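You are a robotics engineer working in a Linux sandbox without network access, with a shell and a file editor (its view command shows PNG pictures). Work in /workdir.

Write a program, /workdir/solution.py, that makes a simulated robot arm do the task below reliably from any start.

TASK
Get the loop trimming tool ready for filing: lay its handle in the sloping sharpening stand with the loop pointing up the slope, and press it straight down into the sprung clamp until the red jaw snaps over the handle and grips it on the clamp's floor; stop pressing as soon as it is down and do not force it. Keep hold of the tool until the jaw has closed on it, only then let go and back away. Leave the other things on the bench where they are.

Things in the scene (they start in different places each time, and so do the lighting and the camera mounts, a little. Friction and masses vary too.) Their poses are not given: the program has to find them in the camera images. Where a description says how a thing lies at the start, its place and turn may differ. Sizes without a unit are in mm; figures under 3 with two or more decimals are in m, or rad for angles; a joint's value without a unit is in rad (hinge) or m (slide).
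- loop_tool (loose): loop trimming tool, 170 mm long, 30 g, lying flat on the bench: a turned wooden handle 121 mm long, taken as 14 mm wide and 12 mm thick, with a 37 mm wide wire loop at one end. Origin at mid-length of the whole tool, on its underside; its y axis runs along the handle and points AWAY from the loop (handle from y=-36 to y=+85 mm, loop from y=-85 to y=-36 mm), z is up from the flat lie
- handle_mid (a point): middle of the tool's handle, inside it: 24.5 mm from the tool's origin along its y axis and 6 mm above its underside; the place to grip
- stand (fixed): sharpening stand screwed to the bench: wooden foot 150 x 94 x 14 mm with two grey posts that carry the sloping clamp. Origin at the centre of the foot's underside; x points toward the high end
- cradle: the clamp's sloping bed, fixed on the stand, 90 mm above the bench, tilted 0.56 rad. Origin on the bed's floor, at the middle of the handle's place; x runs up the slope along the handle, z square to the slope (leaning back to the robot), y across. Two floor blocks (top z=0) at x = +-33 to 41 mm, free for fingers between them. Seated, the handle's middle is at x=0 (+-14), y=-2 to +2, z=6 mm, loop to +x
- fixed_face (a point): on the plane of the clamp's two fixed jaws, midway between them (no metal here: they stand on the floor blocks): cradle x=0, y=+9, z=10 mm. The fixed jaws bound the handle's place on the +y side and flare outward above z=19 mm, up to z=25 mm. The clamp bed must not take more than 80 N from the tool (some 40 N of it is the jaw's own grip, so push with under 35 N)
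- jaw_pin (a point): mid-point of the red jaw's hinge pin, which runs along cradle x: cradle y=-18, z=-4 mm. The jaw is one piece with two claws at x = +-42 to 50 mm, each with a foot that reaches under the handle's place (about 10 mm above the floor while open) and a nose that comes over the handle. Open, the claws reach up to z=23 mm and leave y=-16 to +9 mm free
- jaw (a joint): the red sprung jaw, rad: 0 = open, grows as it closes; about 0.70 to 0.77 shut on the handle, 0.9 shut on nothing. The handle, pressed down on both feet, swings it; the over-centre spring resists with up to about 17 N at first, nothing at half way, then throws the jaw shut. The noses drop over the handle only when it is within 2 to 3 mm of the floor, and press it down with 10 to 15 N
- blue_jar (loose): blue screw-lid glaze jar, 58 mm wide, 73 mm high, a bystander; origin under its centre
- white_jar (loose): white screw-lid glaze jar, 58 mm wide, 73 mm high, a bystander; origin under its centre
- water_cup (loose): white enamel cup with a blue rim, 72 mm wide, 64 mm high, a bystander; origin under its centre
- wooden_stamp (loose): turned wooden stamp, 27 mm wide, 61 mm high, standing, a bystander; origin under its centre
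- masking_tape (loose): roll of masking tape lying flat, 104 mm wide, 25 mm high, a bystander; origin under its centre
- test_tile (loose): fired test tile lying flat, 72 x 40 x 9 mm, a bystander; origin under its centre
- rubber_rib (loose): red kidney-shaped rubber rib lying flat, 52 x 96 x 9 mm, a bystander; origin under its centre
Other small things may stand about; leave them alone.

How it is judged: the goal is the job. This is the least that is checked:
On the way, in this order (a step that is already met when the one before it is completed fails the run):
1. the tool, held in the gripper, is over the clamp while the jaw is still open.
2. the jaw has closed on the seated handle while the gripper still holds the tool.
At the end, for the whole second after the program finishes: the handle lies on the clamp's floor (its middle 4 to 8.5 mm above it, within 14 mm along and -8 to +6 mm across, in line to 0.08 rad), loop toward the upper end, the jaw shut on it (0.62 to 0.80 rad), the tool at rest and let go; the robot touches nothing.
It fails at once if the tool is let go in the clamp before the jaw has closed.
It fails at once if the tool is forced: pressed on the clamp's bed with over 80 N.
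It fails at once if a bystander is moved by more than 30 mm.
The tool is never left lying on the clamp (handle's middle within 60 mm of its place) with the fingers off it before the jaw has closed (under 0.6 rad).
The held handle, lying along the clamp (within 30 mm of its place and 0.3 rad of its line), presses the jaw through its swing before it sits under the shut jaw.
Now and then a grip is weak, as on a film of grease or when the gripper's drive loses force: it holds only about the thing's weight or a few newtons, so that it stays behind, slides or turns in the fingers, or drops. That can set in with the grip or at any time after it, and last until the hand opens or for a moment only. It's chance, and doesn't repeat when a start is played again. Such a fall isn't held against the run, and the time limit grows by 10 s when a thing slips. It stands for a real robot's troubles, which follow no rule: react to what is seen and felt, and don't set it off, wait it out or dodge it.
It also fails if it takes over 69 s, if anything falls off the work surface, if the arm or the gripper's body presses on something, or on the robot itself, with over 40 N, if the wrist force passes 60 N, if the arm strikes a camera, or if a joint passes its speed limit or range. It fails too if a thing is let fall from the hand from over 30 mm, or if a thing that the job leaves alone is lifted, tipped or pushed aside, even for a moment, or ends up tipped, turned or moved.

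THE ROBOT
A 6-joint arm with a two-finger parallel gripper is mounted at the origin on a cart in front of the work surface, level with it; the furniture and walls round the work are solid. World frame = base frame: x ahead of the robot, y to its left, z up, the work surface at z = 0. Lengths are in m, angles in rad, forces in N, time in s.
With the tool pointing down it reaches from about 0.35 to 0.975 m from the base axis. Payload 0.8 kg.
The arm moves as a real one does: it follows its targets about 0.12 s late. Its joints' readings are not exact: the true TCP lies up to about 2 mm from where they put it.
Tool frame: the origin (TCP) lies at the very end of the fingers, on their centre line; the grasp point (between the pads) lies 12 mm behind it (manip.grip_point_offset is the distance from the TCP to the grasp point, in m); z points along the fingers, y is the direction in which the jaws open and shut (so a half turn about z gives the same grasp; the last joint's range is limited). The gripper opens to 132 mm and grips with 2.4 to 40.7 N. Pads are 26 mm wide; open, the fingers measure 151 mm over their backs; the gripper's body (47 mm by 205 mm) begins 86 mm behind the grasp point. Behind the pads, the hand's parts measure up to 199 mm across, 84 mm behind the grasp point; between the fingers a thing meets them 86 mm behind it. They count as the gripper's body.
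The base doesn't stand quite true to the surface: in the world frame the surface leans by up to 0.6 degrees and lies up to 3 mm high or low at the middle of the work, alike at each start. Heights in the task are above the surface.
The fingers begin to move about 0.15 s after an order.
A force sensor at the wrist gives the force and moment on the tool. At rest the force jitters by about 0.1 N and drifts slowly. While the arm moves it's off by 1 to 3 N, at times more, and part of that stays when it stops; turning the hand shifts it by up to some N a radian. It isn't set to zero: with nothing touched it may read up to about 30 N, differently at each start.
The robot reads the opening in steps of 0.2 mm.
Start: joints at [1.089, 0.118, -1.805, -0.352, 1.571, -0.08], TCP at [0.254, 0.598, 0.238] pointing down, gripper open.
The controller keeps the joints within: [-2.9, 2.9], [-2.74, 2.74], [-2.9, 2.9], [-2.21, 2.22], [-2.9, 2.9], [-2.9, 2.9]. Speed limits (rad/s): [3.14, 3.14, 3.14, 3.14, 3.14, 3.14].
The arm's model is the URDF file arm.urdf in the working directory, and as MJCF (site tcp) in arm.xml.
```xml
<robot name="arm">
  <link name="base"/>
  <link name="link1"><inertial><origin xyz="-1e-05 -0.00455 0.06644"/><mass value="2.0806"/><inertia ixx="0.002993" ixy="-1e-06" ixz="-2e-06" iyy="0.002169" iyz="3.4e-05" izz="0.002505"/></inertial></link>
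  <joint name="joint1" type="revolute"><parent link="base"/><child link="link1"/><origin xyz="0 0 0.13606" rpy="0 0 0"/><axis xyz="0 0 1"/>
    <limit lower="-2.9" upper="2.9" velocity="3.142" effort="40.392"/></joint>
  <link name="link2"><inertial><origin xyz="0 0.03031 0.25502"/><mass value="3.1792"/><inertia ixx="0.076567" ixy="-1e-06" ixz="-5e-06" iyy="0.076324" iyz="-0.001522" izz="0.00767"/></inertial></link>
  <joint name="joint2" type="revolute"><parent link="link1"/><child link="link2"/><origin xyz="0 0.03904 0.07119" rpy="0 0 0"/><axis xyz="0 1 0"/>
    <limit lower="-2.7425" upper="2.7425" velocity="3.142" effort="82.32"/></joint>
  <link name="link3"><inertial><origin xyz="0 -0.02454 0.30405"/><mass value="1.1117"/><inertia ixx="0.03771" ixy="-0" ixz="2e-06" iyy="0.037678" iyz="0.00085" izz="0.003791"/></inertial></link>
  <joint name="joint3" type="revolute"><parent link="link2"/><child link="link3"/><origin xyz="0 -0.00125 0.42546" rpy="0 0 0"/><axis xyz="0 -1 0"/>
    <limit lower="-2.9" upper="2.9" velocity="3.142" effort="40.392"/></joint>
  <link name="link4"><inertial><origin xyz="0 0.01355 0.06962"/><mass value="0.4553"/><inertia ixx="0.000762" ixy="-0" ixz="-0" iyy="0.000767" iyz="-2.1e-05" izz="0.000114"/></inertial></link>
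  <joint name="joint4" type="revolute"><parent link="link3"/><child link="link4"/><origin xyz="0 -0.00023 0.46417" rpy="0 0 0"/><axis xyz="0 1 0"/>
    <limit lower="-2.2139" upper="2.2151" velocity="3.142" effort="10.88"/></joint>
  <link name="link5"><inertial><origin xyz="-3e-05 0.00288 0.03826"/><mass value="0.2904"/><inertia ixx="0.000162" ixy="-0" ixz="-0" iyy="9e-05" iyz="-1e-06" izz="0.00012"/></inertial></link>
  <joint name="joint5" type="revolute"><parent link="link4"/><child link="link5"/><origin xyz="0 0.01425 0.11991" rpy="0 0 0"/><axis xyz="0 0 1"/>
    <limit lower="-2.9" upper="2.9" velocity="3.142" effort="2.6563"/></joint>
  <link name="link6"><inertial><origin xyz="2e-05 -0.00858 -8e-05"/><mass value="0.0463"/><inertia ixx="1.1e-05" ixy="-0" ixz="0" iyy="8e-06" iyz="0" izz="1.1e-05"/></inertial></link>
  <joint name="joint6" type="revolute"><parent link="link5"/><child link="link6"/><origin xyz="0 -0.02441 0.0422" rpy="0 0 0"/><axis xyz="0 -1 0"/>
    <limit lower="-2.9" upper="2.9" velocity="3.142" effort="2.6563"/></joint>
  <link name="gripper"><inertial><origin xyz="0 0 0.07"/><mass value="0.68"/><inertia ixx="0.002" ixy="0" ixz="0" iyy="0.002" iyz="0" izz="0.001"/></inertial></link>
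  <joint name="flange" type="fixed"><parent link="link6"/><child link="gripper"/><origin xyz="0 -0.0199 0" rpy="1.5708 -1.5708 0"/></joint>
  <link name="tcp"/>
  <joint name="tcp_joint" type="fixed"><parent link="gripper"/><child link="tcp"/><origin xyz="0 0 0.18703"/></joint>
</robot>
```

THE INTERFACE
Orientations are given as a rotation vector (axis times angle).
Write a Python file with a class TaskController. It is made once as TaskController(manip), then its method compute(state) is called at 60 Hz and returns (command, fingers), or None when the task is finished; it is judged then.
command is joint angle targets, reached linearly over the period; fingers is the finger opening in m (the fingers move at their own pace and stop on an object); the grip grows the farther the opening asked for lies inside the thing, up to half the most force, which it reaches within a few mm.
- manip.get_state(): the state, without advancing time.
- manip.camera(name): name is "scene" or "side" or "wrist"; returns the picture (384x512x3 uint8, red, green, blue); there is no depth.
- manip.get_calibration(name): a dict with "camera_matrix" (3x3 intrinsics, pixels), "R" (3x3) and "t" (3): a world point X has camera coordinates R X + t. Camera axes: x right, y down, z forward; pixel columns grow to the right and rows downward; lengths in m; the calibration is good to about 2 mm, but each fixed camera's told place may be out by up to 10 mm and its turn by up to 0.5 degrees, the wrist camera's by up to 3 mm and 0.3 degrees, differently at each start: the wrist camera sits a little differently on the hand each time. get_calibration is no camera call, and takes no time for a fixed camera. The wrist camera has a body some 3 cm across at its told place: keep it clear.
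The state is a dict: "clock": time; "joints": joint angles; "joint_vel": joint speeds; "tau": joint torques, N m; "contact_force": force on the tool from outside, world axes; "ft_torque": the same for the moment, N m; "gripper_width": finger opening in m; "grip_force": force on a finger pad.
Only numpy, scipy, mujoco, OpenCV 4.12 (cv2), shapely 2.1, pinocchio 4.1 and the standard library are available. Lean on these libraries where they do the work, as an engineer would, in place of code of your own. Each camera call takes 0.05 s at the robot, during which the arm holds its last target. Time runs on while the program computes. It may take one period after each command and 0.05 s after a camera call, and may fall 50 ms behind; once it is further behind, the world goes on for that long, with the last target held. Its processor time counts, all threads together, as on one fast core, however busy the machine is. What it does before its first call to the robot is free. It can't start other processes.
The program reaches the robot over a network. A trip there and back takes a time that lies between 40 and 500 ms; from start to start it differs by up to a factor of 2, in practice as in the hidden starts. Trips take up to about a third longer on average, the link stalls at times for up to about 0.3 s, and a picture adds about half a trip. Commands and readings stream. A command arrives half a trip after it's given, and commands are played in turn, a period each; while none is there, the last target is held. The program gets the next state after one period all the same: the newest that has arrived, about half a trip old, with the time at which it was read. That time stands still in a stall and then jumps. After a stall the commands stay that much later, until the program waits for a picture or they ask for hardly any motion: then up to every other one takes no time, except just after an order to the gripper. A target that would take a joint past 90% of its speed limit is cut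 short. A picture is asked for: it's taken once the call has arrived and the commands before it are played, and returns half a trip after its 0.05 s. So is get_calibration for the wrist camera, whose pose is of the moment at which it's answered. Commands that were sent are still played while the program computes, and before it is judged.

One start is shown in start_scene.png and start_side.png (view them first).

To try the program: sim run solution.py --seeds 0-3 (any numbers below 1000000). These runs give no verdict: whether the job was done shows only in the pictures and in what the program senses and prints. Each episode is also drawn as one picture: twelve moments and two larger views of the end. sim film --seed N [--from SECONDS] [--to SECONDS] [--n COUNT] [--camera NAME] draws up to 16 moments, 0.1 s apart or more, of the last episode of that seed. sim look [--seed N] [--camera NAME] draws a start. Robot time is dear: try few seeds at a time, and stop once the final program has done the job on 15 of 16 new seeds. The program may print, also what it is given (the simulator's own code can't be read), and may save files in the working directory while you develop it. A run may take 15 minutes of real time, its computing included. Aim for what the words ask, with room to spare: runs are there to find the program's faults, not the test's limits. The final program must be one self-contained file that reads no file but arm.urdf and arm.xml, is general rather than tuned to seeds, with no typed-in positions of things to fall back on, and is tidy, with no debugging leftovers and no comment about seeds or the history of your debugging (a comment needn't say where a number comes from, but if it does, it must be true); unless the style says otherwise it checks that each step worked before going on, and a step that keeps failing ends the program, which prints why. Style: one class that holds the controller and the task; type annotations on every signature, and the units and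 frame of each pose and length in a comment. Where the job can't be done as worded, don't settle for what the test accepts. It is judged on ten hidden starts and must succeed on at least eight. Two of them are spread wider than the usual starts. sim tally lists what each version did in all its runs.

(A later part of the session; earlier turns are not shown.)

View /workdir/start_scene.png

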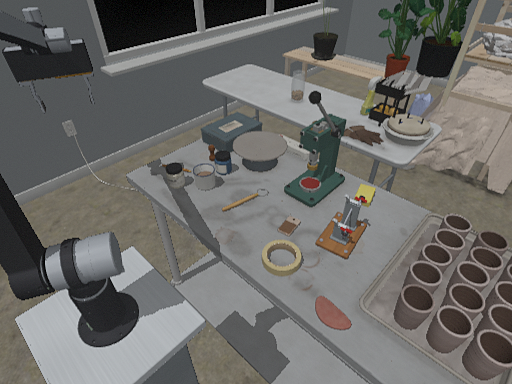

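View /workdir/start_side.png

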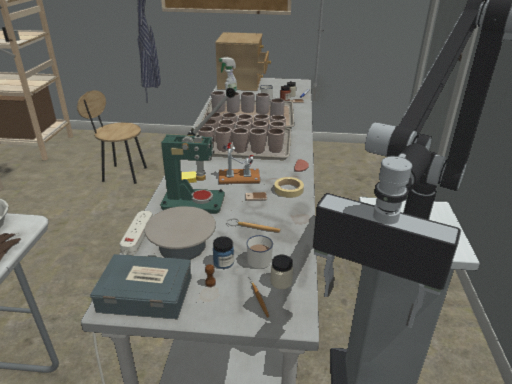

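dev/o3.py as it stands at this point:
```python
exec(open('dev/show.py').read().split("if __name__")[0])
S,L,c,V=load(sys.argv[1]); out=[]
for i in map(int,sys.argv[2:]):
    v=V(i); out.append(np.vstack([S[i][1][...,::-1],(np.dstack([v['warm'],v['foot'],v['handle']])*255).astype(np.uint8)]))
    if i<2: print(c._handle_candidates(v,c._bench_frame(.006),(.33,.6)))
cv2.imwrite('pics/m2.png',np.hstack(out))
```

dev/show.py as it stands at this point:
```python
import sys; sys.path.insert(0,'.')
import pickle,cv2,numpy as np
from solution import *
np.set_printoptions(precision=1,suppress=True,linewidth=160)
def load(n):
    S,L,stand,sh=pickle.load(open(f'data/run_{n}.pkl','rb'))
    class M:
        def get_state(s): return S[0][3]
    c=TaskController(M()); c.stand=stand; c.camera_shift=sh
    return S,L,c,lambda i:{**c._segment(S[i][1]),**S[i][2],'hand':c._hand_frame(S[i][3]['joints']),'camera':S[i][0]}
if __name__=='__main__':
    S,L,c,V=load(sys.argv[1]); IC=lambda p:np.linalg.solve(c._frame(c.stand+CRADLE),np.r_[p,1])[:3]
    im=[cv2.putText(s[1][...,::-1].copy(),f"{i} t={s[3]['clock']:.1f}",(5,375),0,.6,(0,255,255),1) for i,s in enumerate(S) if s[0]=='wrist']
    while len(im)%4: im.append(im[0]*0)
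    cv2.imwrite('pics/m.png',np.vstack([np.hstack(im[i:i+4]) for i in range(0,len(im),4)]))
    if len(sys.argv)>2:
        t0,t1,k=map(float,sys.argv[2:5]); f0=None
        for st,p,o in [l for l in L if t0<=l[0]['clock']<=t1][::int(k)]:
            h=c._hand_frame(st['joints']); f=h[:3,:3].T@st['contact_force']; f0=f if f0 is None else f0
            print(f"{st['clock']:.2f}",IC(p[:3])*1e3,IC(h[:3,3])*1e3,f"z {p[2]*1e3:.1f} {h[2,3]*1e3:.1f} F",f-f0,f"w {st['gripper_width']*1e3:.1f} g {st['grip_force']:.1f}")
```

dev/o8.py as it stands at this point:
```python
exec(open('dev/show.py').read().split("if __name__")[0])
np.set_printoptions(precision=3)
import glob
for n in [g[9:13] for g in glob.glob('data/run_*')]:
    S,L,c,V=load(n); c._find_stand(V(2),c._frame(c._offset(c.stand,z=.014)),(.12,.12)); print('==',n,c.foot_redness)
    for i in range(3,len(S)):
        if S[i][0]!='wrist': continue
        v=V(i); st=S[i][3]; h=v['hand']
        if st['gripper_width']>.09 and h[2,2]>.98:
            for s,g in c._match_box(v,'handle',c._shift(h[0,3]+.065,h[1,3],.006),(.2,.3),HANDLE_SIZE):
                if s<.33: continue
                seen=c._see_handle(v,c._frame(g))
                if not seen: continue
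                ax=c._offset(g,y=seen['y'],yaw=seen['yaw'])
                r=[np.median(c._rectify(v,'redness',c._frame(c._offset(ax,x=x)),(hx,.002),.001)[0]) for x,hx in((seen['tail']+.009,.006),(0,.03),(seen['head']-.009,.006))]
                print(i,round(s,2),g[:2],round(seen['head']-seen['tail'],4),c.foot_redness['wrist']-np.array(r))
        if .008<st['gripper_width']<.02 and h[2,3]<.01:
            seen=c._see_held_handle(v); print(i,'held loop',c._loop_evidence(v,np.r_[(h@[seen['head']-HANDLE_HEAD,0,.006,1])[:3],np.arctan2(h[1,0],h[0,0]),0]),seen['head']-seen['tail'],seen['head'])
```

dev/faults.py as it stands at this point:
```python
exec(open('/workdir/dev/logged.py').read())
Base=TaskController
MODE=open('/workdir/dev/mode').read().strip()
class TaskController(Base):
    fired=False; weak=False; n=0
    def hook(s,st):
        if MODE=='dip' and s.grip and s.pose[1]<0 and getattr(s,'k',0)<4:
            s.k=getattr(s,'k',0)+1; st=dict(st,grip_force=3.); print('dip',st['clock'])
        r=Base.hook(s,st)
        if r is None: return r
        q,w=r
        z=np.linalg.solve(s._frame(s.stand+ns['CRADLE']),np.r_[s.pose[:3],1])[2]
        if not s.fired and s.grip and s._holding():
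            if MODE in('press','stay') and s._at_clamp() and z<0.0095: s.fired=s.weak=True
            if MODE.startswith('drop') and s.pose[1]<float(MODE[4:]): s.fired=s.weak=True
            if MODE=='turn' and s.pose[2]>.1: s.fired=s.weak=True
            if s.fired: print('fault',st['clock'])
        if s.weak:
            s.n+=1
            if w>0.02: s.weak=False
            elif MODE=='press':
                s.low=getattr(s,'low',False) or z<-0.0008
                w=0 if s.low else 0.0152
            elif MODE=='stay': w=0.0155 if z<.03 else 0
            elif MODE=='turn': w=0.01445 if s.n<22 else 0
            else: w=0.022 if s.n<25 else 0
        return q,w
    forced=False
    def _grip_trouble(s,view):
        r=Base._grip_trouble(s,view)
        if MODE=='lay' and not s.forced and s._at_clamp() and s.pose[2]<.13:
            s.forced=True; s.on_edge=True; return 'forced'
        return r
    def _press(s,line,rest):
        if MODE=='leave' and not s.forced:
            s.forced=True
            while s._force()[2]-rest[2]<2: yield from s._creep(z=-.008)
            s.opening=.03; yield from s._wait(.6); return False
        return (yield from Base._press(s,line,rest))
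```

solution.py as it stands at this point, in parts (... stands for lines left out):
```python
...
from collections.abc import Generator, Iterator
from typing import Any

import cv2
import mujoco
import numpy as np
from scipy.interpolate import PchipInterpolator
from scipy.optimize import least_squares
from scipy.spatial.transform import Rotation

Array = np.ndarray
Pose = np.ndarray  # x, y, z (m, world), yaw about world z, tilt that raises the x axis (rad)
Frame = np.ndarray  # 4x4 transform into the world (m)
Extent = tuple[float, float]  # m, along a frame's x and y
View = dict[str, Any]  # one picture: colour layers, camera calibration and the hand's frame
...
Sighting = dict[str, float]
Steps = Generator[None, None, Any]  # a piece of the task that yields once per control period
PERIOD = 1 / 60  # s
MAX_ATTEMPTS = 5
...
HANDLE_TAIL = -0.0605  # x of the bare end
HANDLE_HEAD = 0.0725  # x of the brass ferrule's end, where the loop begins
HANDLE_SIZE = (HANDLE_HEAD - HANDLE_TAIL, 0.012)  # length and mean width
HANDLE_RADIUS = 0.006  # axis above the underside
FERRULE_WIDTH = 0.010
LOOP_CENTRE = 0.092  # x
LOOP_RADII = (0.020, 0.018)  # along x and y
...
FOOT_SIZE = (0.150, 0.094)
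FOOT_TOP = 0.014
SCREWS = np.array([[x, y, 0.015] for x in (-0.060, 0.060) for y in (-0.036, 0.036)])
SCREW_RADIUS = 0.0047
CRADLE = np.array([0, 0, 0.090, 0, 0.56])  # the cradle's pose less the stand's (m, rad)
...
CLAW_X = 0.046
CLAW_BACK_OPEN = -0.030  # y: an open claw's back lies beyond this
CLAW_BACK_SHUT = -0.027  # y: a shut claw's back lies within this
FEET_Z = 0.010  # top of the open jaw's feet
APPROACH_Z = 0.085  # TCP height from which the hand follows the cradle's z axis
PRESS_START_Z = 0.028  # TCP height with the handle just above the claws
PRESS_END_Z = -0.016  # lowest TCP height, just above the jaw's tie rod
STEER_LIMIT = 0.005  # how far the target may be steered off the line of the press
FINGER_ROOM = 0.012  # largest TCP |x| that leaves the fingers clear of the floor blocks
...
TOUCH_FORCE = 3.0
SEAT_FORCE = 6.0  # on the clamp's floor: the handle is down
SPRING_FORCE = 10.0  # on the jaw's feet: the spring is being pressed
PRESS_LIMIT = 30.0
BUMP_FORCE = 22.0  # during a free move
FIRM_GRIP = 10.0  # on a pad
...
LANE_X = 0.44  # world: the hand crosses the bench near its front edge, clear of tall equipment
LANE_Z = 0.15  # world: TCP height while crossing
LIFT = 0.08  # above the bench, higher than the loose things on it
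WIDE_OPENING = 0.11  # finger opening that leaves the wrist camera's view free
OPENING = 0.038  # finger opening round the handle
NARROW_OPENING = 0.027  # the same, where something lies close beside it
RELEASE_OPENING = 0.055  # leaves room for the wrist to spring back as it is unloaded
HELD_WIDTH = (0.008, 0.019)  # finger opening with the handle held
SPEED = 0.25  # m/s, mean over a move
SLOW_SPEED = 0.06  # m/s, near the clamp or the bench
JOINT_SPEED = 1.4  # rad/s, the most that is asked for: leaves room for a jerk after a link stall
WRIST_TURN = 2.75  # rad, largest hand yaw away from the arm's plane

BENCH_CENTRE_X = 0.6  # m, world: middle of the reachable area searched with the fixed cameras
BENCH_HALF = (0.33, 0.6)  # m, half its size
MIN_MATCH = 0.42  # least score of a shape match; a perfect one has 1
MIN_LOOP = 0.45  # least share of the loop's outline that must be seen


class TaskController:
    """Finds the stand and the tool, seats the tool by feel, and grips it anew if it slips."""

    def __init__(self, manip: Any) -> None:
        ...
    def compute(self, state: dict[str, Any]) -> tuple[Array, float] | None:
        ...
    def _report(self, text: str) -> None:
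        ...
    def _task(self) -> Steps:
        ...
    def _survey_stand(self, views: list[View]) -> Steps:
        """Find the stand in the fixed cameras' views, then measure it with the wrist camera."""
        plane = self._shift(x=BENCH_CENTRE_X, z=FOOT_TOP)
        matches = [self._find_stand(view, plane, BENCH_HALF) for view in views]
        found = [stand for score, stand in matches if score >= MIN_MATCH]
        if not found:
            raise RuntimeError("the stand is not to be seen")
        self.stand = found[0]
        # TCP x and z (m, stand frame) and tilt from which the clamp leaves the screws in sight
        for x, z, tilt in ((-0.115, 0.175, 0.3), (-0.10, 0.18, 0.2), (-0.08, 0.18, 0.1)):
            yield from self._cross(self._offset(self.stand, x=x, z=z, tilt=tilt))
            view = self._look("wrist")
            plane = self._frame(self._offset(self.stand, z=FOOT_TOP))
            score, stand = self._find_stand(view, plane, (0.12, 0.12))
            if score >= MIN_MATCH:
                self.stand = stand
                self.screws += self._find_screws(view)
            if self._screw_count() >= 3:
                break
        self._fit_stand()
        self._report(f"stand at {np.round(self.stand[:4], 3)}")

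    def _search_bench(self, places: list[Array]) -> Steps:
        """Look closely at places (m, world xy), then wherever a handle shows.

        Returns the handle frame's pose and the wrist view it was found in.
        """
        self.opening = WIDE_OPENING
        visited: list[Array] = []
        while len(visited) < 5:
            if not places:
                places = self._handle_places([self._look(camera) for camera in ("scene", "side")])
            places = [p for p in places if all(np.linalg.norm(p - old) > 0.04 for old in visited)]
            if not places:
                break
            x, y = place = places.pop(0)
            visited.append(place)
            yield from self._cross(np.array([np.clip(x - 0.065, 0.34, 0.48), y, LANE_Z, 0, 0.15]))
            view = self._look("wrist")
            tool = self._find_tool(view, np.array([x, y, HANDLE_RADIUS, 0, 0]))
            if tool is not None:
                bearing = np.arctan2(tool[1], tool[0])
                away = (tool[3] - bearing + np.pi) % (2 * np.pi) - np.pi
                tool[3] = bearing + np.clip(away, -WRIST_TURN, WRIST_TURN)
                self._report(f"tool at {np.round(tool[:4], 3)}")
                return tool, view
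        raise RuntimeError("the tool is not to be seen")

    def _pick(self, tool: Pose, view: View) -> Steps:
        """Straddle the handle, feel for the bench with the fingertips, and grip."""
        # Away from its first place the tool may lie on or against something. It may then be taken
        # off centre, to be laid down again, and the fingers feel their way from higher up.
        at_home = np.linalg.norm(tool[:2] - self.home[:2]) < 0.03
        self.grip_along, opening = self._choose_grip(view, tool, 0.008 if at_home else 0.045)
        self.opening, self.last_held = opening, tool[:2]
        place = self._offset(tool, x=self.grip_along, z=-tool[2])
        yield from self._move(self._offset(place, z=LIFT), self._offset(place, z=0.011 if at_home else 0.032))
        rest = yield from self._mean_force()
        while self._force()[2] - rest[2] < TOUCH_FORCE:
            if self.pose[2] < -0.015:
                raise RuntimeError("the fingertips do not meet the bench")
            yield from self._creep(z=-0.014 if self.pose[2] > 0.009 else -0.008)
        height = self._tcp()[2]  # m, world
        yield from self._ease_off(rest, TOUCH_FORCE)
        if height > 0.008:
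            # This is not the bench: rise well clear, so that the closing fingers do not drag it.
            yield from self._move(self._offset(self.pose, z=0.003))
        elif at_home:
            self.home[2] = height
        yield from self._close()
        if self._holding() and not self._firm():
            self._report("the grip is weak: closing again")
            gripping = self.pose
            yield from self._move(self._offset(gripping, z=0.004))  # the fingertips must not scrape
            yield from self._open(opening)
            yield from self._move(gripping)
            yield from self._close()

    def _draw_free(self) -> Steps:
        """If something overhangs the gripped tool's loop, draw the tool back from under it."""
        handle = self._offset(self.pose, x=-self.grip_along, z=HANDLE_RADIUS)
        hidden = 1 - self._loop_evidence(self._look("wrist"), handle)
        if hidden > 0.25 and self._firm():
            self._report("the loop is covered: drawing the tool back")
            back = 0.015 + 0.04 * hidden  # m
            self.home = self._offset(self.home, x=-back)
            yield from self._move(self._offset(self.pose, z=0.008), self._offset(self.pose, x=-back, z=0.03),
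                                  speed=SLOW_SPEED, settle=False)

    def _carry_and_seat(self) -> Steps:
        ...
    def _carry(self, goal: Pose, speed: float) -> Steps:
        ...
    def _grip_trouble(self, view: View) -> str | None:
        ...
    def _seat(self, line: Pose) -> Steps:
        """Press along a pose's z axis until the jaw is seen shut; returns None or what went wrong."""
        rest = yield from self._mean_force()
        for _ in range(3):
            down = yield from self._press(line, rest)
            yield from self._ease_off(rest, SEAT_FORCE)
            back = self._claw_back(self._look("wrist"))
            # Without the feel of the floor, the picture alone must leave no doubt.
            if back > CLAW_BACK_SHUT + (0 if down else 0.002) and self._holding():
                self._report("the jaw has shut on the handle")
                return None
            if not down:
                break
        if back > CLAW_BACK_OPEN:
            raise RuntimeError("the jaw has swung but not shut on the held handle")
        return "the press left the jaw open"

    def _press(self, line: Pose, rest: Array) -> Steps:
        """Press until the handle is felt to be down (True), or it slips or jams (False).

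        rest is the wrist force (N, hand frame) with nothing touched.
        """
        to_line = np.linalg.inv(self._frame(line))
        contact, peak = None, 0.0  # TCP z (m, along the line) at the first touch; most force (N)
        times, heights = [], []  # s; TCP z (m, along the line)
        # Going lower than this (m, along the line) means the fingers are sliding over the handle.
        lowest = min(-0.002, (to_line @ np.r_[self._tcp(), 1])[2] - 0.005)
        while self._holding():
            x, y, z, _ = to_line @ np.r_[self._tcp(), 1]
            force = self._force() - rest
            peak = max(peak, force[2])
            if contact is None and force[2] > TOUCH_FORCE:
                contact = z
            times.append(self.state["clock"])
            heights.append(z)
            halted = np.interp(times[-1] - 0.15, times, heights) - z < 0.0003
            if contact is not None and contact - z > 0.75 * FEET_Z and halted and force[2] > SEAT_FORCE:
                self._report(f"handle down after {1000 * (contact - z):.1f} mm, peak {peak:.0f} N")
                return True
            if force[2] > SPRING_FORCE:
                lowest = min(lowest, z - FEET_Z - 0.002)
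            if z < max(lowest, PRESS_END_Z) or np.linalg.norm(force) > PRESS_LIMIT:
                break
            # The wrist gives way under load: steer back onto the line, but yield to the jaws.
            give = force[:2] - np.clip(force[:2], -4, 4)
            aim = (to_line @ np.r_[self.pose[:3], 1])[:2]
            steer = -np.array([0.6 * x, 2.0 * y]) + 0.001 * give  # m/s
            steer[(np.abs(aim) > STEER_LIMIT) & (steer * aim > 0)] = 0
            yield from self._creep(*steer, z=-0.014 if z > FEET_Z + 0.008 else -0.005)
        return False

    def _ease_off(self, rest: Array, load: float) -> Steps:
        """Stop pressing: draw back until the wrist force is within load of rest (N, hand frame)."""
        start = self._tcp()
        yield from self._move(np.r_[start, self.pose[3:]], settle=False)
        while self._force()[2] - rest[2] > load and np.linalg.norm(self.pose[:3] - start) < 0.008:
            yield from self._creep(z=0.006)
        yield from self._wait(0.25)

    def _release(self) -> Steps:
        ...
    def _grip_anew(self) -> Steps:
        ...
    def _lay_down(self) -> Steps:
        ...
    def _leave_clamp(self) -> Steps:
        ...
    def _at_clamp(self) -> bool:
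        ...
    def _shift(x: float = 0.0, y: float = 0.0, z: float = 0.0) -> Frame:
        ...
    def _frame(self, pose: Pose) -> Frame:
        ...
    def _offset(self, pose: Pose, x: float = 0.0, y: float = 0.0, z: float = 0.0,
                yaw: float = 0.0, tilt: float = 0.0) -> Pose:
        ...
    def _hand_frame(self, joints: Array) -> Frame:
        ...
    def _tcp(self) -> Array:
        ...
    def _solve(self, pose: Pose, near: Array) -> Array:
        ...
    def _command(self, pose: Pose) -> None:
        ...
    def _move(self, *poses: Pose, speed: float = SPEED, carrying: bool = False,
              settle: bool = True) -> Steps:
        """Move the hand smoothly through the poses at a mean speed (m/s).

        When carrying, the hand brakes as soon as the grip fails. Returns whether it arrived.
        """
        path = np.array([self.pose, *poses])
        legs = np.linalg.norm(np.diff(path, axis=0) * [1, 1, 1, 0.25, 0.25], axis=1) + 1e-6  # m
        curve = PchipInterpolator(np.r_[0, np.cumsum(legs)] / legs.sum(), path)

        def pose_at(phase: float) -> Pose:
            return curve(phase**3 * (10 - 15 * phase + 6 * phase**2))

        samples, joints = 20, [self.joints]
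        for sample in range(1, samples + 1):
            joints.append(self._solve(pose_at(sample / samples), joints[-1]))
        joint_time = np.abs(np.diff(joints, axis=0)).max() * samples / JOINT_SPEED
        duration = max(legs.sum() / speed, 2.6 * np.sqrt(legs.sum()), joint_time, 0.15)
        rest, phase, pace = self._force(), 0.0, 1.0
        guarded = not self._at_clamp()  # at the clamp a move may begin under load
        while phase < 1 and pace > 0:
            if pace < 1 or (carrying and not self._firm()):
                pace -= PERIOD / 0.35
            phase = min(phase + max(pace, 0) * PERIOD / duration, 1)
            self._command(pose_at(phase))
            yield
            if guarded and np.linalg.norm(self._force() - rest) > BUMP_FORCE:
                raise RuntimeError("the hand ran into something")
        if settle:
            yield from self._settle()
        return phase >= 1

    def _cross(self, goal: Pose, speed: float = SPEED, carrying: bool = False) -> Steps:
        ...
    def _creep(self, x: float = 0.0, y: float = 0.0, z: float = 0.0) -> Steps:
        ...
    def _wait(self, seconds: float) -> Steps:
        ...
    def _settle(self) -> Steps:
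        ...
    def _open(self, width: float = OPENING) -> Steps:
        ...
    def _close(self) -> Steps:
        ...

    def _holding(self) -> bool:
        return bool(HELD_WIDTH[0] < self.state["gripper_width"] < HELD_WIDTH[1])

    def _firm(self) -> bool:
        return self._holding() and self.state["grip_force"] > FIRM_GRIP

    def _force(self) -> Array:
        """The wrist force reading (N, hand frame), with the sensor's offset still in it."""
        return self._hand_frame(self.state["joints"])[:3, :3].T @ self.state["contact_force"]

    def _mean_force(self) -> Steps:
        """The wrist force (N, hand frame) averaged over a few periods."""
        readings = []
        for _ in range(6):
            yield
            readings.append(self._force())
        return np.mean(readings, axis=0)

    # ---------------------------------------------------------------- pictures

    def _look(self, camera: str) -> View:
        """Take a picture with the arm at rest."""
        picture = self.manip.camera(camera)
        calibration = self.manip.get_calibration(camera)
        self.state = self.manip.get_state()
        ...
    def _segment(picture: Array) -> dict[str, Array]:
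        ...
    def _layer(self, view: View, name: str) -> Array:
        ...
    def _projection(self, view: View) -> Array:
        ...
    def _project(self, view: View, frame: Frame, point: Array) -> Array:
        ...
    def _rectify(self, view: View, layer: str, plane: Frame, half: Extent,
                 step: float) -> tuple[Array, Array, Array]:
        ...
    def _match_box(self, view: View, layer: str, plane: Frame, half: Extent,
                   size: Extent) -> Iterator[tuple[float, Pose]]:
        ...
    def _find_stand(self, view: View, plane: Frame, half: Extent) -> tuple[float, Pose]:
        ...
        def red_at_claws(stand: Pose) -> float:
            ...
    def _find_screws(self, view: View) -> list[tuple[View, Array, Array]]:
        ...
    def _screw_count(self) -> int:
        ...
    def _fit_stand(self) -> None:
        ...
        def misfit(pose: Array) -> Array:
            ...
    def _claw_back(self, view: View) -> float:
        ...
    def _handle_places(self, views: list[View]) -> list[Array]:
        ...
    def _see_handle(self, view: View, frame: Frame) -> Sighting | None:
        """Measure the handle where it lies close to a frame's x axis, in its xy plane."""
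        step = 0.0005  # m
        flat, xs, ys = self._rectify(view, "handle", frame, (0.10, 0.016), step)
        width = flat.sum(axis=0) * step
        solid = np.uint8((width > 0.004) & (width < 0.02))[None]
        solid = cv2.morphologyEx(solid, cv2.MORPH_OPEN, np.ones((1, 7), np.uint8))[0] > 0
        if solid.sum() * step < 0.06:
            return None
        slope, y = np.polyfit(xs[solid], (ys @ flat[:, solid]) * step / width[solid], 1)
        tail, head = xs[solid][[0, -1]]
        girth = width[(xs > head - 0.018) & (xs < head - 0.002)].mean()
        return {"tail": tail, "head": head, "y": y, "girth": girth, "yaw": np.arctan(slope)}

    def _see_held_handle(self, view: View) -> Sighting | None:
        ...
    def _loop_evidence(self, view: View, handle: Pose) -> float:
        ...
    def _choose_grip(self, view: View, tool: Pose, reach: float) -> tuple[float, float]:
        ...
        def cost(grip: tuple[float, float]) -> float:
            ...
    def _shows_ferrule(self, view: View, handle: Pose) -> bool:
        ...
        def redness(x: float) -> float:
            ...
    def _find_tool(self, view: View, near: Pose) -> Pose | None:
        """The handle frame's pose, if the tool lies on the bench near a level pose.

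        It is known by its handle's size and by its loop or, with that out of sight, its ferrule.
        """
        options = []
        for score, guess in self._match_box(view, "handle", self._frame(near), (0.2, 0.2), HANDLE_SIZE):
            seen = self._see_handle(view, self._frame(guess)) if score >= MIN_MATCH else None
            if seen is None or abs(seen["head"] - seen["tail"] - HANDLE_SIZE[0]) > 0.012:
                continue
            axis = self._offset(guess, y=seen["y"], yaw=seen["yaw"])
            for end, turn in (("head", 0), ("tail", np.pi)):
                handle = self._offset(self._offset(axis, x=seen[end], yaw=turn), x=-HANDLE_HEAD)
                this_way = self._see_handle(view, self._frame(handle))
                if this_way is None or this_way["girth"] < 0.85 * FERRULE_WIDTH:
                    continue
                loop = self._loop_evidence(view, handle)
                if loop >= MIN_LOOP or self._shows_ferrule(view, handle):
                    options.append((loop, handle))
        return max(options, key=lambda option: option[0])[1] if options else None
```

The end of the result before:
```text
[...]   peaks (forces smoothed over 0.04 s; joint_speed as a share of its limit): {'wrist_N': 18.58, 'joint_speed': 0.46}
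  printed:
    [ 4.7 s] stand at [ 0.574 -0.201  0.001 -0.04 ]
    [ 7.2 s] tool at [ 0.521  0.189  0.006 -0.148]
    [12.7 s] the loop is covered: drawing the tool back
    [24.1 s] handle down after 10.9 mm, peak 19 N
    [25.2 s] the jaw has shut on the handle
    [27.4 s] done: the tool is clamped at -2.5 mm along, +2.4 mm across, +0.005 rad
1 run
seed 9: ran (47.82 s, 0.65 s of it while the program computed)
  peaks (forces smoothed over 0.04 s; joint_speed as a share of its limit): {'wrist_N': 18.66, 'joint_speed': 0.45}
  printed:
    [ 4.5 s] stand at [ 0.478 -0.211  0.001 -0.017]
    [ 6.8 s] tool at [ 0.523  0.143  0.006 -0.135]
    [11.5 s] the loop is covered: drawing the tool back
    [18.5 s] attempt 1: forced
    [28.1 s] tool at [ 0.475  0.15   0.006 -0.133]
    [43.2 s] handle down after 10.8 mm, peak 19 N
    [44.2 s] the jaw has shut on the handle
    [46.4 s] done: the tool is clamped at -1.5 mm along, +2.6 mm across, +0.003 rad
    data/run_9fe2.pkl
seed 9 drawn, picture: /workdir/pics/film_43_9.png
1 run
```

```bash
cd /workdir; python - <<'E'
exec(open('dev/ed.py').read())
rep("if score >= MIN_MATCH else None","if score >= MIN_CLOSE_MATCH else None")
rep("MIN_LOOP =","MIN_CLOSE_MATCH = 0.58  # the same for the handle in a close look\nMIN_LOOP =")
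save()
exec(open('dev/show.py').read().split("if __name__")[0])
import glob
k=f=0
for n in [g[9:13] for g in glob.glob('data/run_*')]:
    S,L,c,V=load(n); c._find_stand(V(2),c._frame(c._offset(c.stand,z=.014)),(.12,.12))
    for i in range(3,len(S)):
        if S[i][0]=='wrist' and S[i][3]['gripper_width']>.09:
            v=V(i); k+=c._find_tool(v,np.array([v['hand'][0,3]+.065,v['hand'][1,3],.006,0,0])) is not None; f+= c._find_tool(v,np.array([.44,.5,.006,0,0])) is not None
print('found',k,'false',f)
E
awk 'length>110' solution.py; sim run solution.py --seeds 400-407 | grep -v drawn
```

```text
found 27 false 0
seed 400: ran (28.31 s, 0.61 s of it while the program computed)
  peaks (forces smoothed over 0.04 s; joint_speed as a share of its limit): {'wrist_N': 17.83, 'joint_speed': 0.53}
  printed:
    [ 4.9 s] stand at [ 0.491 -0.269  0.    -0.29 ]
    [ 7.6 s] tool at [0.488 0.074 0.006 0.297]
    [23.9 s] handle down after 10.3 mm, peak 19 N
    [24.6 s] the jaw has shut on the handle
    [27.0 s] done: the tool is clamped at -2.0 mm along, +2.2 mm across, +0.003 rad
seed 401: ran (27.47 s, 0.61 s of it while the program computed)
  peaks (forces smoothed over 0.04 s; joint_speed as a share of its limit): {'wrist_N': 19.82, 'joint_speed': 0.65}
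  printed:
    [ 4.6 s] stand at [ 0.571 -0.24   0.002  0.243]
    [ 7.2 s] tool at [ 0.454  0.051  0.006 -0.226]
    [22.9 s] handle down after 10.9 mm, peak 20 N
    [24.0 s] the jaw has shut on the handle
    [26.2 s] done: the tool is clamped at -0.5 mm along, +2.4 mm across, +0.005 rad
seed 402: ran (49.31 s, 0.72 s of it while the program computed)
  peaks (forces smoothed over 0.04 s; joint_speed as a share of its limit): {'wrist_N': 18.31, 'joint_speed': 0.46}
  printed:
    [ 4.8 s] stand at [ 0.474 -0.234 -0.002 -0.121]
    [ 9.8 s] tool at [ 0.47  -0.02   0.006 -2.747]
    [18.2 s] the loop is covered: drawing the tool back
    [20.3 s] attempt 1: the handle lies badly in the fingers
    [28.2 s] tool at [0.555 0.014 0.006 0.39 ]
    [44.4 s] handle down after 10.8 mm, peak 19 N
    [45.4 s] the jaw has shut on the handle
    [48.0 s] done: the tool is clamped at -2.0 mm along, +2.5 mm across, +0.004 rad
seed 403: ran (29.45 s, 0.57 s of it while the program computed)
  peaks (forces smoothed over 0.04 s; joint_speed as a share of its limit): {'wrist_N': 18.24, 'joint_speed': 0.44}
  printed:
    [ 5.1 s] stand at [ 0.608 -0.313  0.002 -0.126]
    [ 7.7 s] tool at [ 0.503  0.01   0.006 -0.159]
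    [12.4 s] the loop is covered: drawing the tool back
    [24.4 s] handle down after 10.8 mm, peak 19 N
    [25.8 s] the jaw has shut on the handle
    [28.1 s] done: the tool is clamped at -2.0 mm along, +2.9 mm across, +0.003 rad
seed 404: ran (4.4 s, 0.28 s of it while the program computed)
  peaks (forces smoothed over 0.04 s; joint_speed as a share of its limit): {'wrist_N': 5.3, 'joint_speed': 0.56}
  printed:
    [ 3.0 s] giving up: the hand ran into something
seed 405: ran (29.22 s, 0.6 s of it while the program computed)
  peaks (forces smoothed over 0.04 s; joint_speed as a share of its limit): {'wrist_N': 21.05, 'joint_speed': 0.55}
  printed:
    [ 4.9 s] stand at [ 0.487 -0.296  0.001  0.223]
    [ 8.0 s] tool at [ 0.497 -0.003  0.006  0.121]
    [12.9 s] the loop is covered: drawing the tool back
    [24.2 s] handle down after 11.2 mm, peak 22 N
    [25.4 s] the jaw has shut on the handle
    [27.9 s] done: the tool is clamped at +1.0 mm along, +3.3 mm across, +0.002 rad
seed 406: ran (27.74 s, 0.61 s of it while the program computed)
  peaks (forces smoothed over 0.04 s; joint_speed as a share of its limit): {'wrist_N': 19.73, 'joint_speed': 0.46}
  printed:
    [ 4.8 s] stand at [ 0.547 -0.288 -0.     0.044]
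    [ 7.4 s] tool at [ 0.444  0.116  0.006 -0.128]
    [12.2 s] the loop is covered: drawing the tool back
    [23.0 s] handle down after 10.8 mm, peak 21 N
    [24.2 s] the jaw has shut on the handle
    [26.4 s] done: the tool is clamped at -1.5 mm along, +2.8 mm across, +0.009 rad
seed 407: ran (40.7 s, 0.67 s of it while the program computed)
  peaks (forces smoothed over 0.04 s; joint_speed as a share of its limit): {'wrist_N': 20.83, 'joint_speed': 0.45}
  printed:
    [ 5.0 s] stand at [ 0.531 -0.295  0.003  0.074]
    [ 7.9 s] tool at [ 0.42   0.116  0.006 -0.045]
    [13.0 s] the loop is covered: drawing the tool back
    [15.2 s] attempt 1: the grip has gone weak
    [20.5 s] tool at [ 0.384  0.116  0.006 -0.044]
    [35.8 s] handle down after 10.8 mm, peak 21 N
    [37.0 s] the jaw has shut on the handle
    [39.4 s] done: the tool is clamped at -1.0 mm along, +2.8 mm across, +0.005 rad
8 run
```

```bash
cd /workdir; cat > dev/short.py <<'E'
exec(open('/workdir/dev/logged.py').read())
Base=TaskController
class TaskController(Base):
    def _draw_free(s):
        s._look('wrist'); raise RuntimeError('dev stop')
        yield
E
sim run dev/short.py --seeds 402,404,406 | grep -v drawn
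```

```text
seed 402: ran (21.57 s, 0.59 s of it while the program computed)
  peaks (forces smoothed over 0.04 s; joint_speed as a share of its limit): {'wrist_N': 7.76, 'joint_speed': 0.45}
  printed:
    [ 4.7 s] stand at [ 0.474 -0.234 -0.002 -0.121]
    [ 9.8 s] tool at [ 0.47  -0.02   0.006 -2.749]
    [17.9 s] the grip is weak: closing again
    [20.2 s] giving up: dev stop
    data/run_1ca5.pkl
seed 404: ran (4.42 s, 0.28 s of it while the program computed)
  peaks (forces smoothed over 0.04 s; joint_speed as a share of its limit): {'wrist_N': 5.3, 'joint_speed': 0.56}
  printed:
    [ 3.0 s] giving up: the hand ran into something
    data/run_f936.pkl
seed 406: ran (13.42 s, 0.53 s of it while the program computed)
  peaks (forces smoothed over 0.04 s; joint_speed as a share of its limit): {'wrist_N': 8.62, 'joint_speed': 0.41}
  printed:
    [ 4.8 s] stand at [ 0.547 -0.288 -0.     0.044]
    [ 7.4 s] tool at [ 0.444  0.116  0.006 -0.128]
    [12.1 s] giving up: dev stop
    data/run_caba.pkl
3 run
```

```bash
cd /workdir; python - <<'E'
exec(open('dev/show.py').read().split("if __name__")[0])
S,L,c,V=load('f936')
for st,p,o in L[::10]+L[-4:]:
    h=c._hand_frame(st['joints']); print(round(st['clock'],2),st['contact_force'],h[:3,:3].T@st['contact_force'],p[3:])
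np.set_printoptions(precision=3)
out=[]
for n in('1ca5','caba'):
    S,L,c,V=load(n)
    for i in(0,1): v=V(i); c._find_stand(v,c._shift(.6,0,.014),BENCH_HALF); print([(round(s,2),p[[0,1,3]]) for s,p in c._match_box(v,'handle',c._shift(.6,0,.006),BENCH_HALF,HANDLE_SIZE)])
    c._find_stand(V(2),c._frame(c._offset(c.stand,z=.014)),(.12,.12))
    out+=[s[1][...,::-1] for s in S if s[0]!='side']
    for i in range(3,len(S)):
        v=V(i); h=v['hand']
        if S[i][3]['gripper_width']<.02:
            seen=c._see_held_handle(v); print(seen); yaw=np.arctan2(h[1,0],h[0,0])
            print([c._loop_evidence(v,np.r_[(h@[x,y,.006,1])[:3],yaw,0]) for x,y in((0,0),(seen['head']-HANDLE_HEAD,seen['y']))]); continue
        for sc,g in c._match_box(v,'handle',c._shift(.45,h[1,3],.006),(.2,.25),HANDLE_SIZE):
            seen=c._see_handle(v,c._frame(g)) if sc>.4 else None
            if not seen: continue
            ax=c._offset(g,y=seen['y'],yaw=seen['yaw']); o=[]
            for end,turn in(('head',0),('tail',np.pi)):
                hh=c._offset(c._offset(ax,x=seen[end],yaw=turn),x=-HANDLE_HEAD); s2=c._see_handle(v,c._frame(hh))
                o.append((round(float(s2['girth'])*1e3,1) if s2 else None,c._loop_evidence(v,hh),c._shows_ferrule(v,hh)))
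            print(n,i,g[:2],round(sc,2),round((seen['head']-seen['tail'])*1e3),o)
while len(out)%3: out.append(out[0]*0)
cv2.imwrite('pics/m.png',np.vstack([np.hstack(out[i:i+3]) for i in range(0,len(out),3)]))
E
```

View /workdir/pics/m.png

```text
0.0 [12.3 14.6 -0.3] [18.3 -5.5  0.3] [1.2 0. ]
0.63 [13.3 16.8  1.3] [20.7 -5.5  1.6] [1.2 0. ]
0.83 [12.6 14.  -0.9] [17.9 -6.  -0.6] [1.2 0. ]
1.01 [12.6 14.5 -1.6] [18.3 -5.8 -1.4] [1.2 0. ]
1.18 [11.4 15.1 -1.3] [18.4 -4.6 -1.3] [1.2 0. ]
1.34 [12.7 15.2 -0.6] [19.  -5.7 -0.6] [1.2 0. ]
1.5 [12.4 13.9 -1.5] [17.6 -5.9 -1.5] [1.2 0. ]
1.68 [12.4 14.2 -1.2] [17.9 -5.8 -1.2] [1.1 0. ]
1.84 [13.  14.2 -1.4] [18.2 -6.3 -1.5] [1.1 0. ]
2.01 [13.2 14.7 -1.1] [19.  -5.5 -1.4] [0.9 0.1]
2.17 [13.  14.9 -1.9] [19.4 -3.4 -2.6] [0.7 0.1]
2.33 [13.6 13.4 -2.8] [18.7 -1.7 -4.2] [0.5 0.2]
2.5 [13.2 13.4 -1.5] [18.3  2.4 -3.8] [0.3 0.2]
2.67 [13.6 14.9 -0.8] [18.2  8.  -4.1] [0.1 0.3]
2.83 [11.2 14.2 -0.5] [13.6 11.3 -3.7] [-0.   0.3]
2.92 [13.8 15.8 -1.9] [14.7 13.9 -5.8] [-0.1  0.3]
2.93 [12.8 16.2 -2. ] [13.6 14.7 -5.7] [-0.1  0.3]
2.95 [12.5 16.1 -1.8] [13.  14.9 -5.4] [-0.1  0.3]
2.98 [12.6 16.7 -3.1] [12.5 15.8 -6.5] [-0.1  0.3]
[(0.84, array([ 0.51 , -0.009,  0.314])), (0.43, array([ 0.426, -0.039,  0.419])), (0.32, array([ 0.429, -0.129,  0.628]))]
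[(0.55, array([0.507, 0.006, 0.314])), (0.34, array([ 0.357, -0.087,  1.466])), (0.32, array([ 0.435, -0.087, -1.361]))]
1ca5 3 [ 0.513 -0.002] 0.85 132 [(9.8, 1.0, True), (8.7, 0.125, False)]
1ca5 4 [ 0.501 -0.006] 0.76 160 [(10.5, 0.0, False), (13.6, 0.025, True)]
1ca5 5 [ 0.495 -0.009] 0.63 145 [(12.1, 0.0, False), (14.9, 0.275, True)]
1ca5 5 [ 0.42  -0.039] 0.41 182 [(12.1, 0.25, False), (15.2, 0.05, True)]
{'tail': np.float64(-0.0625), 'head': np.float64(0.1), 'y': np.float64(-0.0008687092049250955), 'girth': np.float32(0.014710183), 'yaw': np.float64(-0.006157755094064322)}
[0.15, 0.075]
[(0.68, array([ 0.45 ,  0.114, -0.105])), (0.33, array([ 0.45 ,  0.351, -1.152])), (0.3, array([ 0.42 , -0.06 ,  0.942]))]
[(0.64, array([ 0.456,  0.372, -1.152])), (0.62, array([ 0.456,  0.126, -0.105])), (0.34, array([ 0.408, -0.117, -1.571]))]
caba 3 [0.453 0.114] 0.8 133 [(9.9, 1.0, True), (9.3, 0.125, False)]
{'tail': np.float64(-0.0585), 'head': np.float64(0.07), 'y': np.float64(-0.0028890896395412083), 'girth': np.float32(0.0100187445), 'yaw': np.float64(0.0025792573171414695)}
[0.65, 1.0]
```

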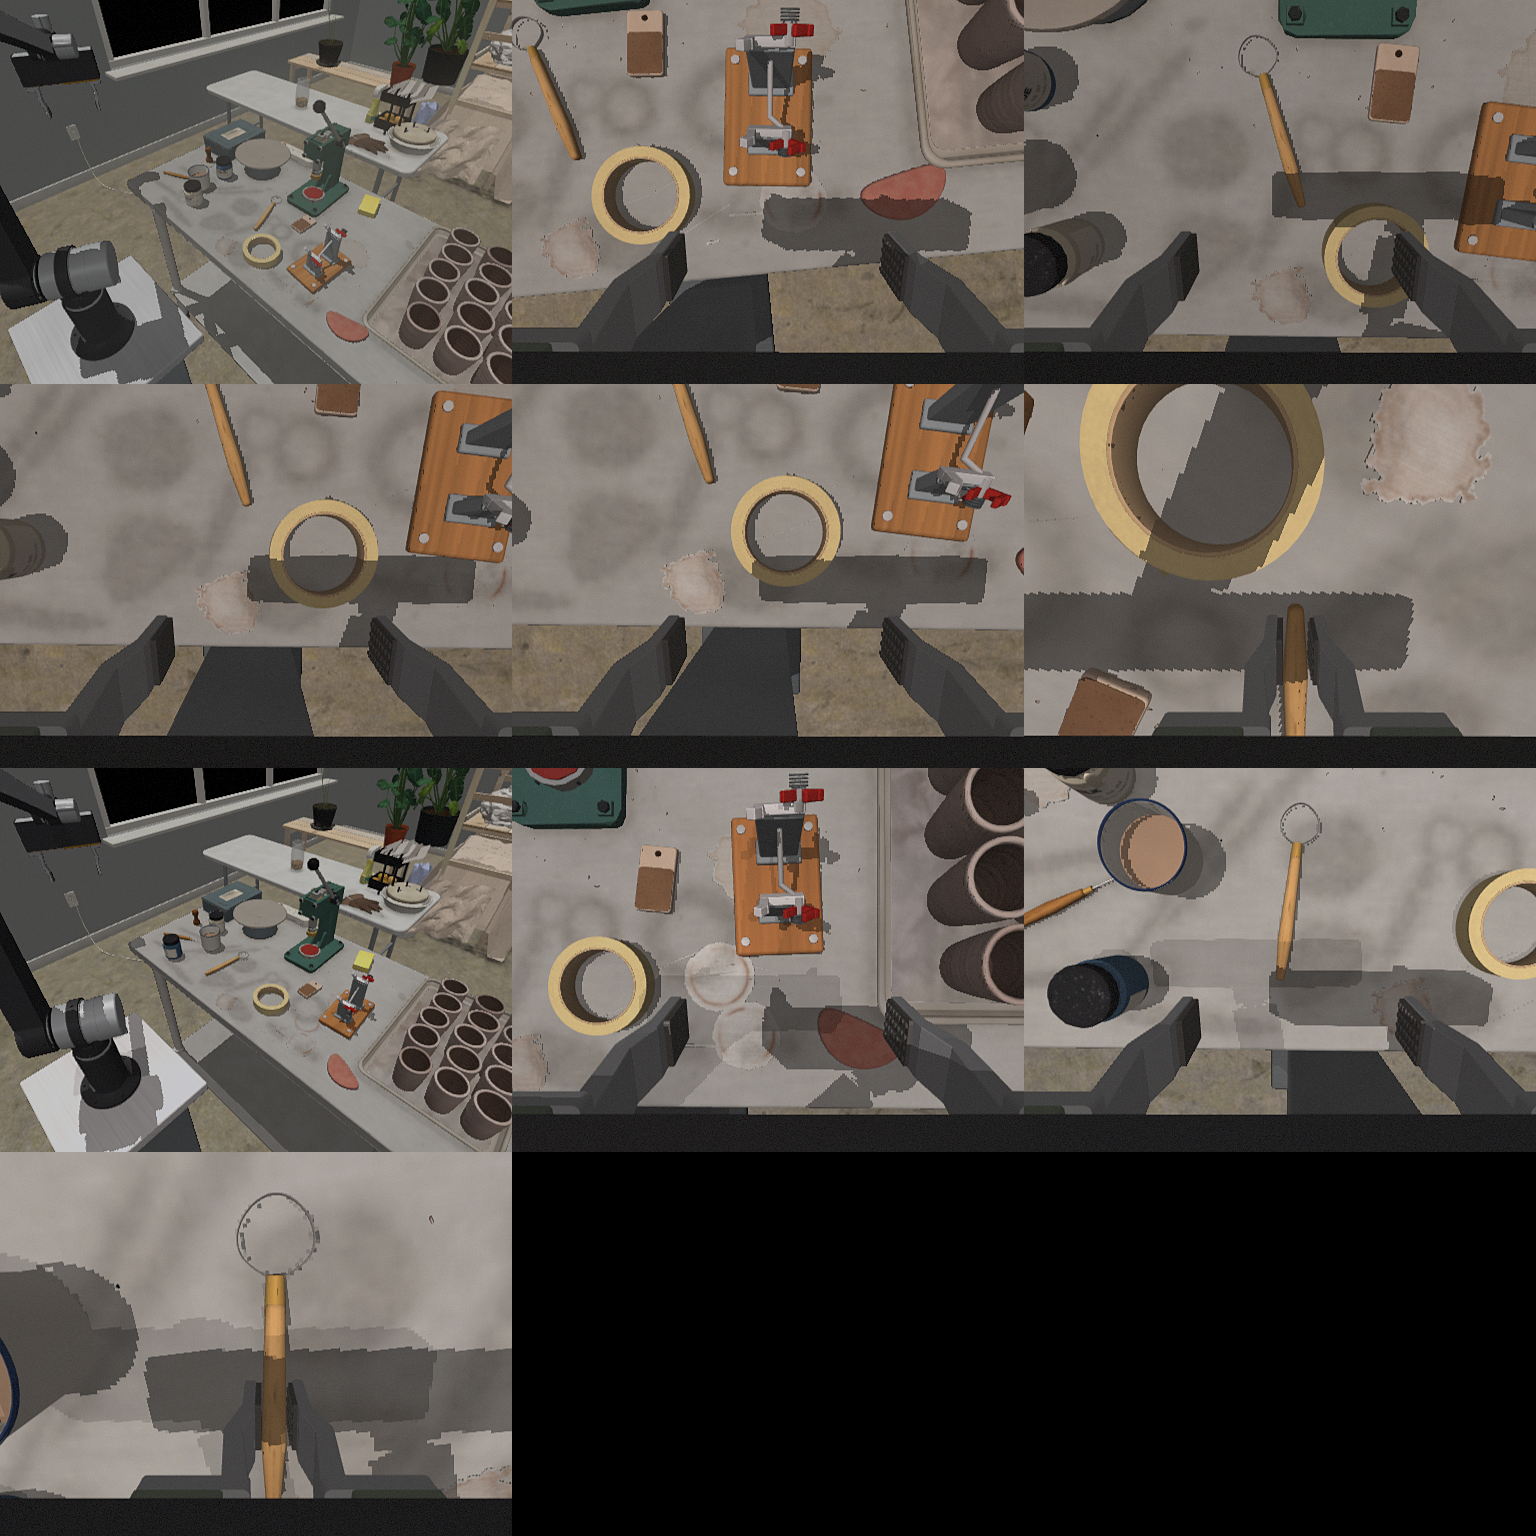

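```bash
cd /workdir; python - <<'E'
exec(open('dev/ed.py').read())
a=s.index("    def _force(self)"); b=s.index("    # ---------------------------------------------------------------- pictures")
s=s[:a]+'''    def _tare(self) -> Steps:
        """The wrist force reading (N, world axes) with nothing touched, averaged over a few periods."""
        readings = []
        for _ in range(6):
            yield
            readings.append(self.state["contact_force"])
        return np.mean(readings, axis=0)

    def _force(self, rest: Array) -> Array:
        """The force on the hand (N, hand frame), given the reading at rest (N, world axes)."""
        return self._frame(self.pose)[:3, :3].T @ (self.state["contact_force"] - rest)

'''+s[b:]
s=s.replace("self._mean_force()","self._tare()").replace("self._force()[2] - rest[2]","self._force(rest)[2]").replace("self._force() - rest","self._force(rest)")
rep("rest is the wrist force (N, hand frame) with","rest is the wrist force reading (N, world axes) with")
rep("until the wrist force is within load of rest (N, hand frame).","until the force is within load (N) of rest (N, world axes).")
rep('''        rest, phase, pace = self._force(), 0.0, 1.0
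        guarded = not self._at_clamp()  # at the clamp a move may begin under load
''','''        rest, phase, pace = np.array(self.state["contact_force"]), 0.0, 1.0
        guarded = not self._at_clamp()  # at the clamp a move may begin under load
        bump = BUMP_FORCE + 10 * np.ptp(path[:, 3:], axis=0).sum()  # turning the hand shifts the reading
''')
rep("self._force(rest)) > BUMP_FORCE:","self._force(rest)) > bump:")
a=s.index('        flat, xs, ys = self._rectify(view, "handle", frame, (0.10'); b=s.index("        girth = ")
s=s[:a]+'''        flat, xs, ys = self._rectify(view, "handle", frame, (0.10, 0.012), step)
        width = flat.sum(axis=0) * step
        # The handle is the unbroken stretch through the frame's origin.
        stretches, _ = label(binary_closing(width > 0.004, np.ones(5)))
        whole = (stretches == stretches[len(xs) // 2]) & (stretches > 0)
        clean = whole & (width > 0.004) & (width < 0.017)
        if clean.sum() * step < 0.05:
            return None
        slope, y = np.polyfit(xs[clean], (ys @ flat[:, clean]) * step / width[clean], 1)
        tail, head = xs[whole][[0, -1]]
'''+s[b:]
rep("from scipy.optimize","from scipy.ndimage import binary_closing, label\nfrom scipy.optimize")
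rep('''        handle = self._offset(self.pose, x=-self.grip_along, z=HANDLE_RADIUS)
        hidden = 1 - self._loop_evidence(self._look("wrist"), handle)
        if hidden > 0.25 and self._firm():
''','''        view = self._look("wrist")
        seen = self._see_held_handle(view)
        if seen is None or not self._firm():
            return
        hand = np.r_[view["hand"][:3, 3], self.pose[3:]]
        handle = self._offset(hand, seen["head"] - HANDLE_HEAD, seen["y"], HANDLE_RADIUS)
        hidden = 1 - self._loop_evidence(view, handle)
        if hidden > 0.3:
''')
save()
exec(open('dev/show.py').read().split("if __name__")[0])
import glob
np.set_printoptions(precision=2); G=[]; f=0
for n in [g[9:13] for g in glob.glob('data/run_*')]:
    if n=='f936': continue
    S,L,c,V=load(n); c._find_stand(V(2),c._frame(c._offset(c.stand,z=.014)),(.12,.12)); o=[]
    for i in range(3,len(S)):
        if S[i][0]!='wrist': continue
        v=V(i); w=S[i][3]['gripper_width']; h=v['hand']
        if w>.09:
            t=c._find_tool(v,np.array([h[0,3]+.065,h[1,3],.006,0,0])); o.append((i,None if t is None else t[[0,1,3]])); f+=c._find_tool(v,np.array([.44,.5,.006,0,0])) is not None
        elif .01<w<.02:
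            seen=c._see_held_handle(v)
            if h[2,3]>.05: G.append([seen[k]*1e3 for k in('girth','head','y')]+[(seen['head']-seen['tail'])*1e3]) if n!='d88b' else 0
            elif seen: o.append(('loop',c._loop_evidence(v,np.r_[(h@[seen['head']-HANDLE_HEAD,seen['y'],.006,1])[:3],np.arctan2(h[1,0],h[0,0]),0])))
        elif .05<w<.06:
            seen=c._see_handle(v,c._frame(c._offset(c.stand+CRADLE,z=.006))); o.append(('end',seen and round(seen['head']*1e3),seen and round(seen['y']*1e3,1)))
    print(n,o)
G=np.array(G); print(f,G.min(0),G.max(0))
E
sed -i 's/s._force()\[2\]-rest\[2\]/s._force(rest)[2]/' dev/faults.py; awk 'length>110' solution.py; grep -n "_force()" solution.py
```

```text
caba [(3, array([ 0.44,  0.12, -0.13])), ('loop', 1.0)]
ba9b [(3, array([ 0.45,  0.03, -0.01])), ('loop', 1.0), ('end', 69, np.float64(2.0))]
e0bf [(3, array([ 0.42,  0.06, -0.13])), ('loop', 1.0), (7, None), ('loop', 0.6), ('end', 71, np.float64(3.1))]
6a2f [(3, array([0.42, 0.09, 0.14])), ('loop', 1.0), (7, array([ 0.44, -0.28, -0.01])), ('loop', 0.475), (10, array([0.43, 0.08, 0.14])), ('loop', 1.0), ('end', 70, np.float64(2.9))]
35df [(3, None), (4, array([0.44, 0.15, 0.18])), ('loop', 1.0), ('loop', 1.0)]
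34fd [(3, array([ 0.51,  0.11, -0.32])), ('loop', 1.0)]
bfa8 [(3, array([0.51, 0.08, 0.25])), ('loop', 1.0), (8, array([0.52, 0.08, 0.25])), ('loop', 1.0), ('end', 72, np.float64(3.1))]
9fe2 [(3, array([ 0.52,  0.15, -0.13])), ('loop', 0.25), (8, array([ 0.47,  0.15, -0.13])), ('end', 71, np.float64(2.6))]
9e33 [(3, array([0.46, 0.15, 0.14])), ('loop', 1.0)]
e451 [(3, array([ 0.44,  0.04, -0.46])), ('loop', 1.0)]
e65c [(3, array([0.46, 0.11, 0.41])), ('loop', 1.0)]
f53f [(3, array([ 0.52,  0.09, -0.03])), ('loop', 1.0), ('loop', 1.0)]
231d [(3, array([ 0.44, -0.  , -0.15])), ('loop', 1.0), ('loop', 1.0), ('end', 70, np.float64(1.8))]
faf5 [(3, None), (4, array([0.46, 0.05, 0.12])), ('loop', 1.0)]
d88b [(3, array([ 0.46,  0.09, -0.34])), ('loop', 1.0), (11, None), (14, None), (15, None), (18, None)]
1ca5 [(3, array([ 0.51, -0.  ,  0.3 ])), (4, None), (5, None), ('loop', 0.275)]
6e3b [(3, array([0.44, 0.15, 0.42])), ('loop', 1.0), (7, array([ 0.49, -0.21,  0.35])), ('loop', 0.325), (9, array([0.44, 0.15, 0.41])), ('loop', 1.0), ('end', 71, np.float64(2.7))]
2ce0 [(3, array([ 0.48,  0.11, -0.14])), ('loop', 1.0), (10, array([ 0.39, -0.14, -0.13])), (12, array([ 0.38, -0.16, -0.03])), (14, array([ 0.38, -0.16, -0.04])), (16, None), (19, None)]
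acb7 [(3, array([0.47, 0.09, 0.18])), ('loop', 0.9), (7, array([ 0.46, -0.03,  0.27])), ('loop', 0.775), ('end', 70, np.float64(2.2))]
0 [  9.62  68.5   -0.22 130.  ] [ 10.51  79.5    0.25 138.5 ]
```

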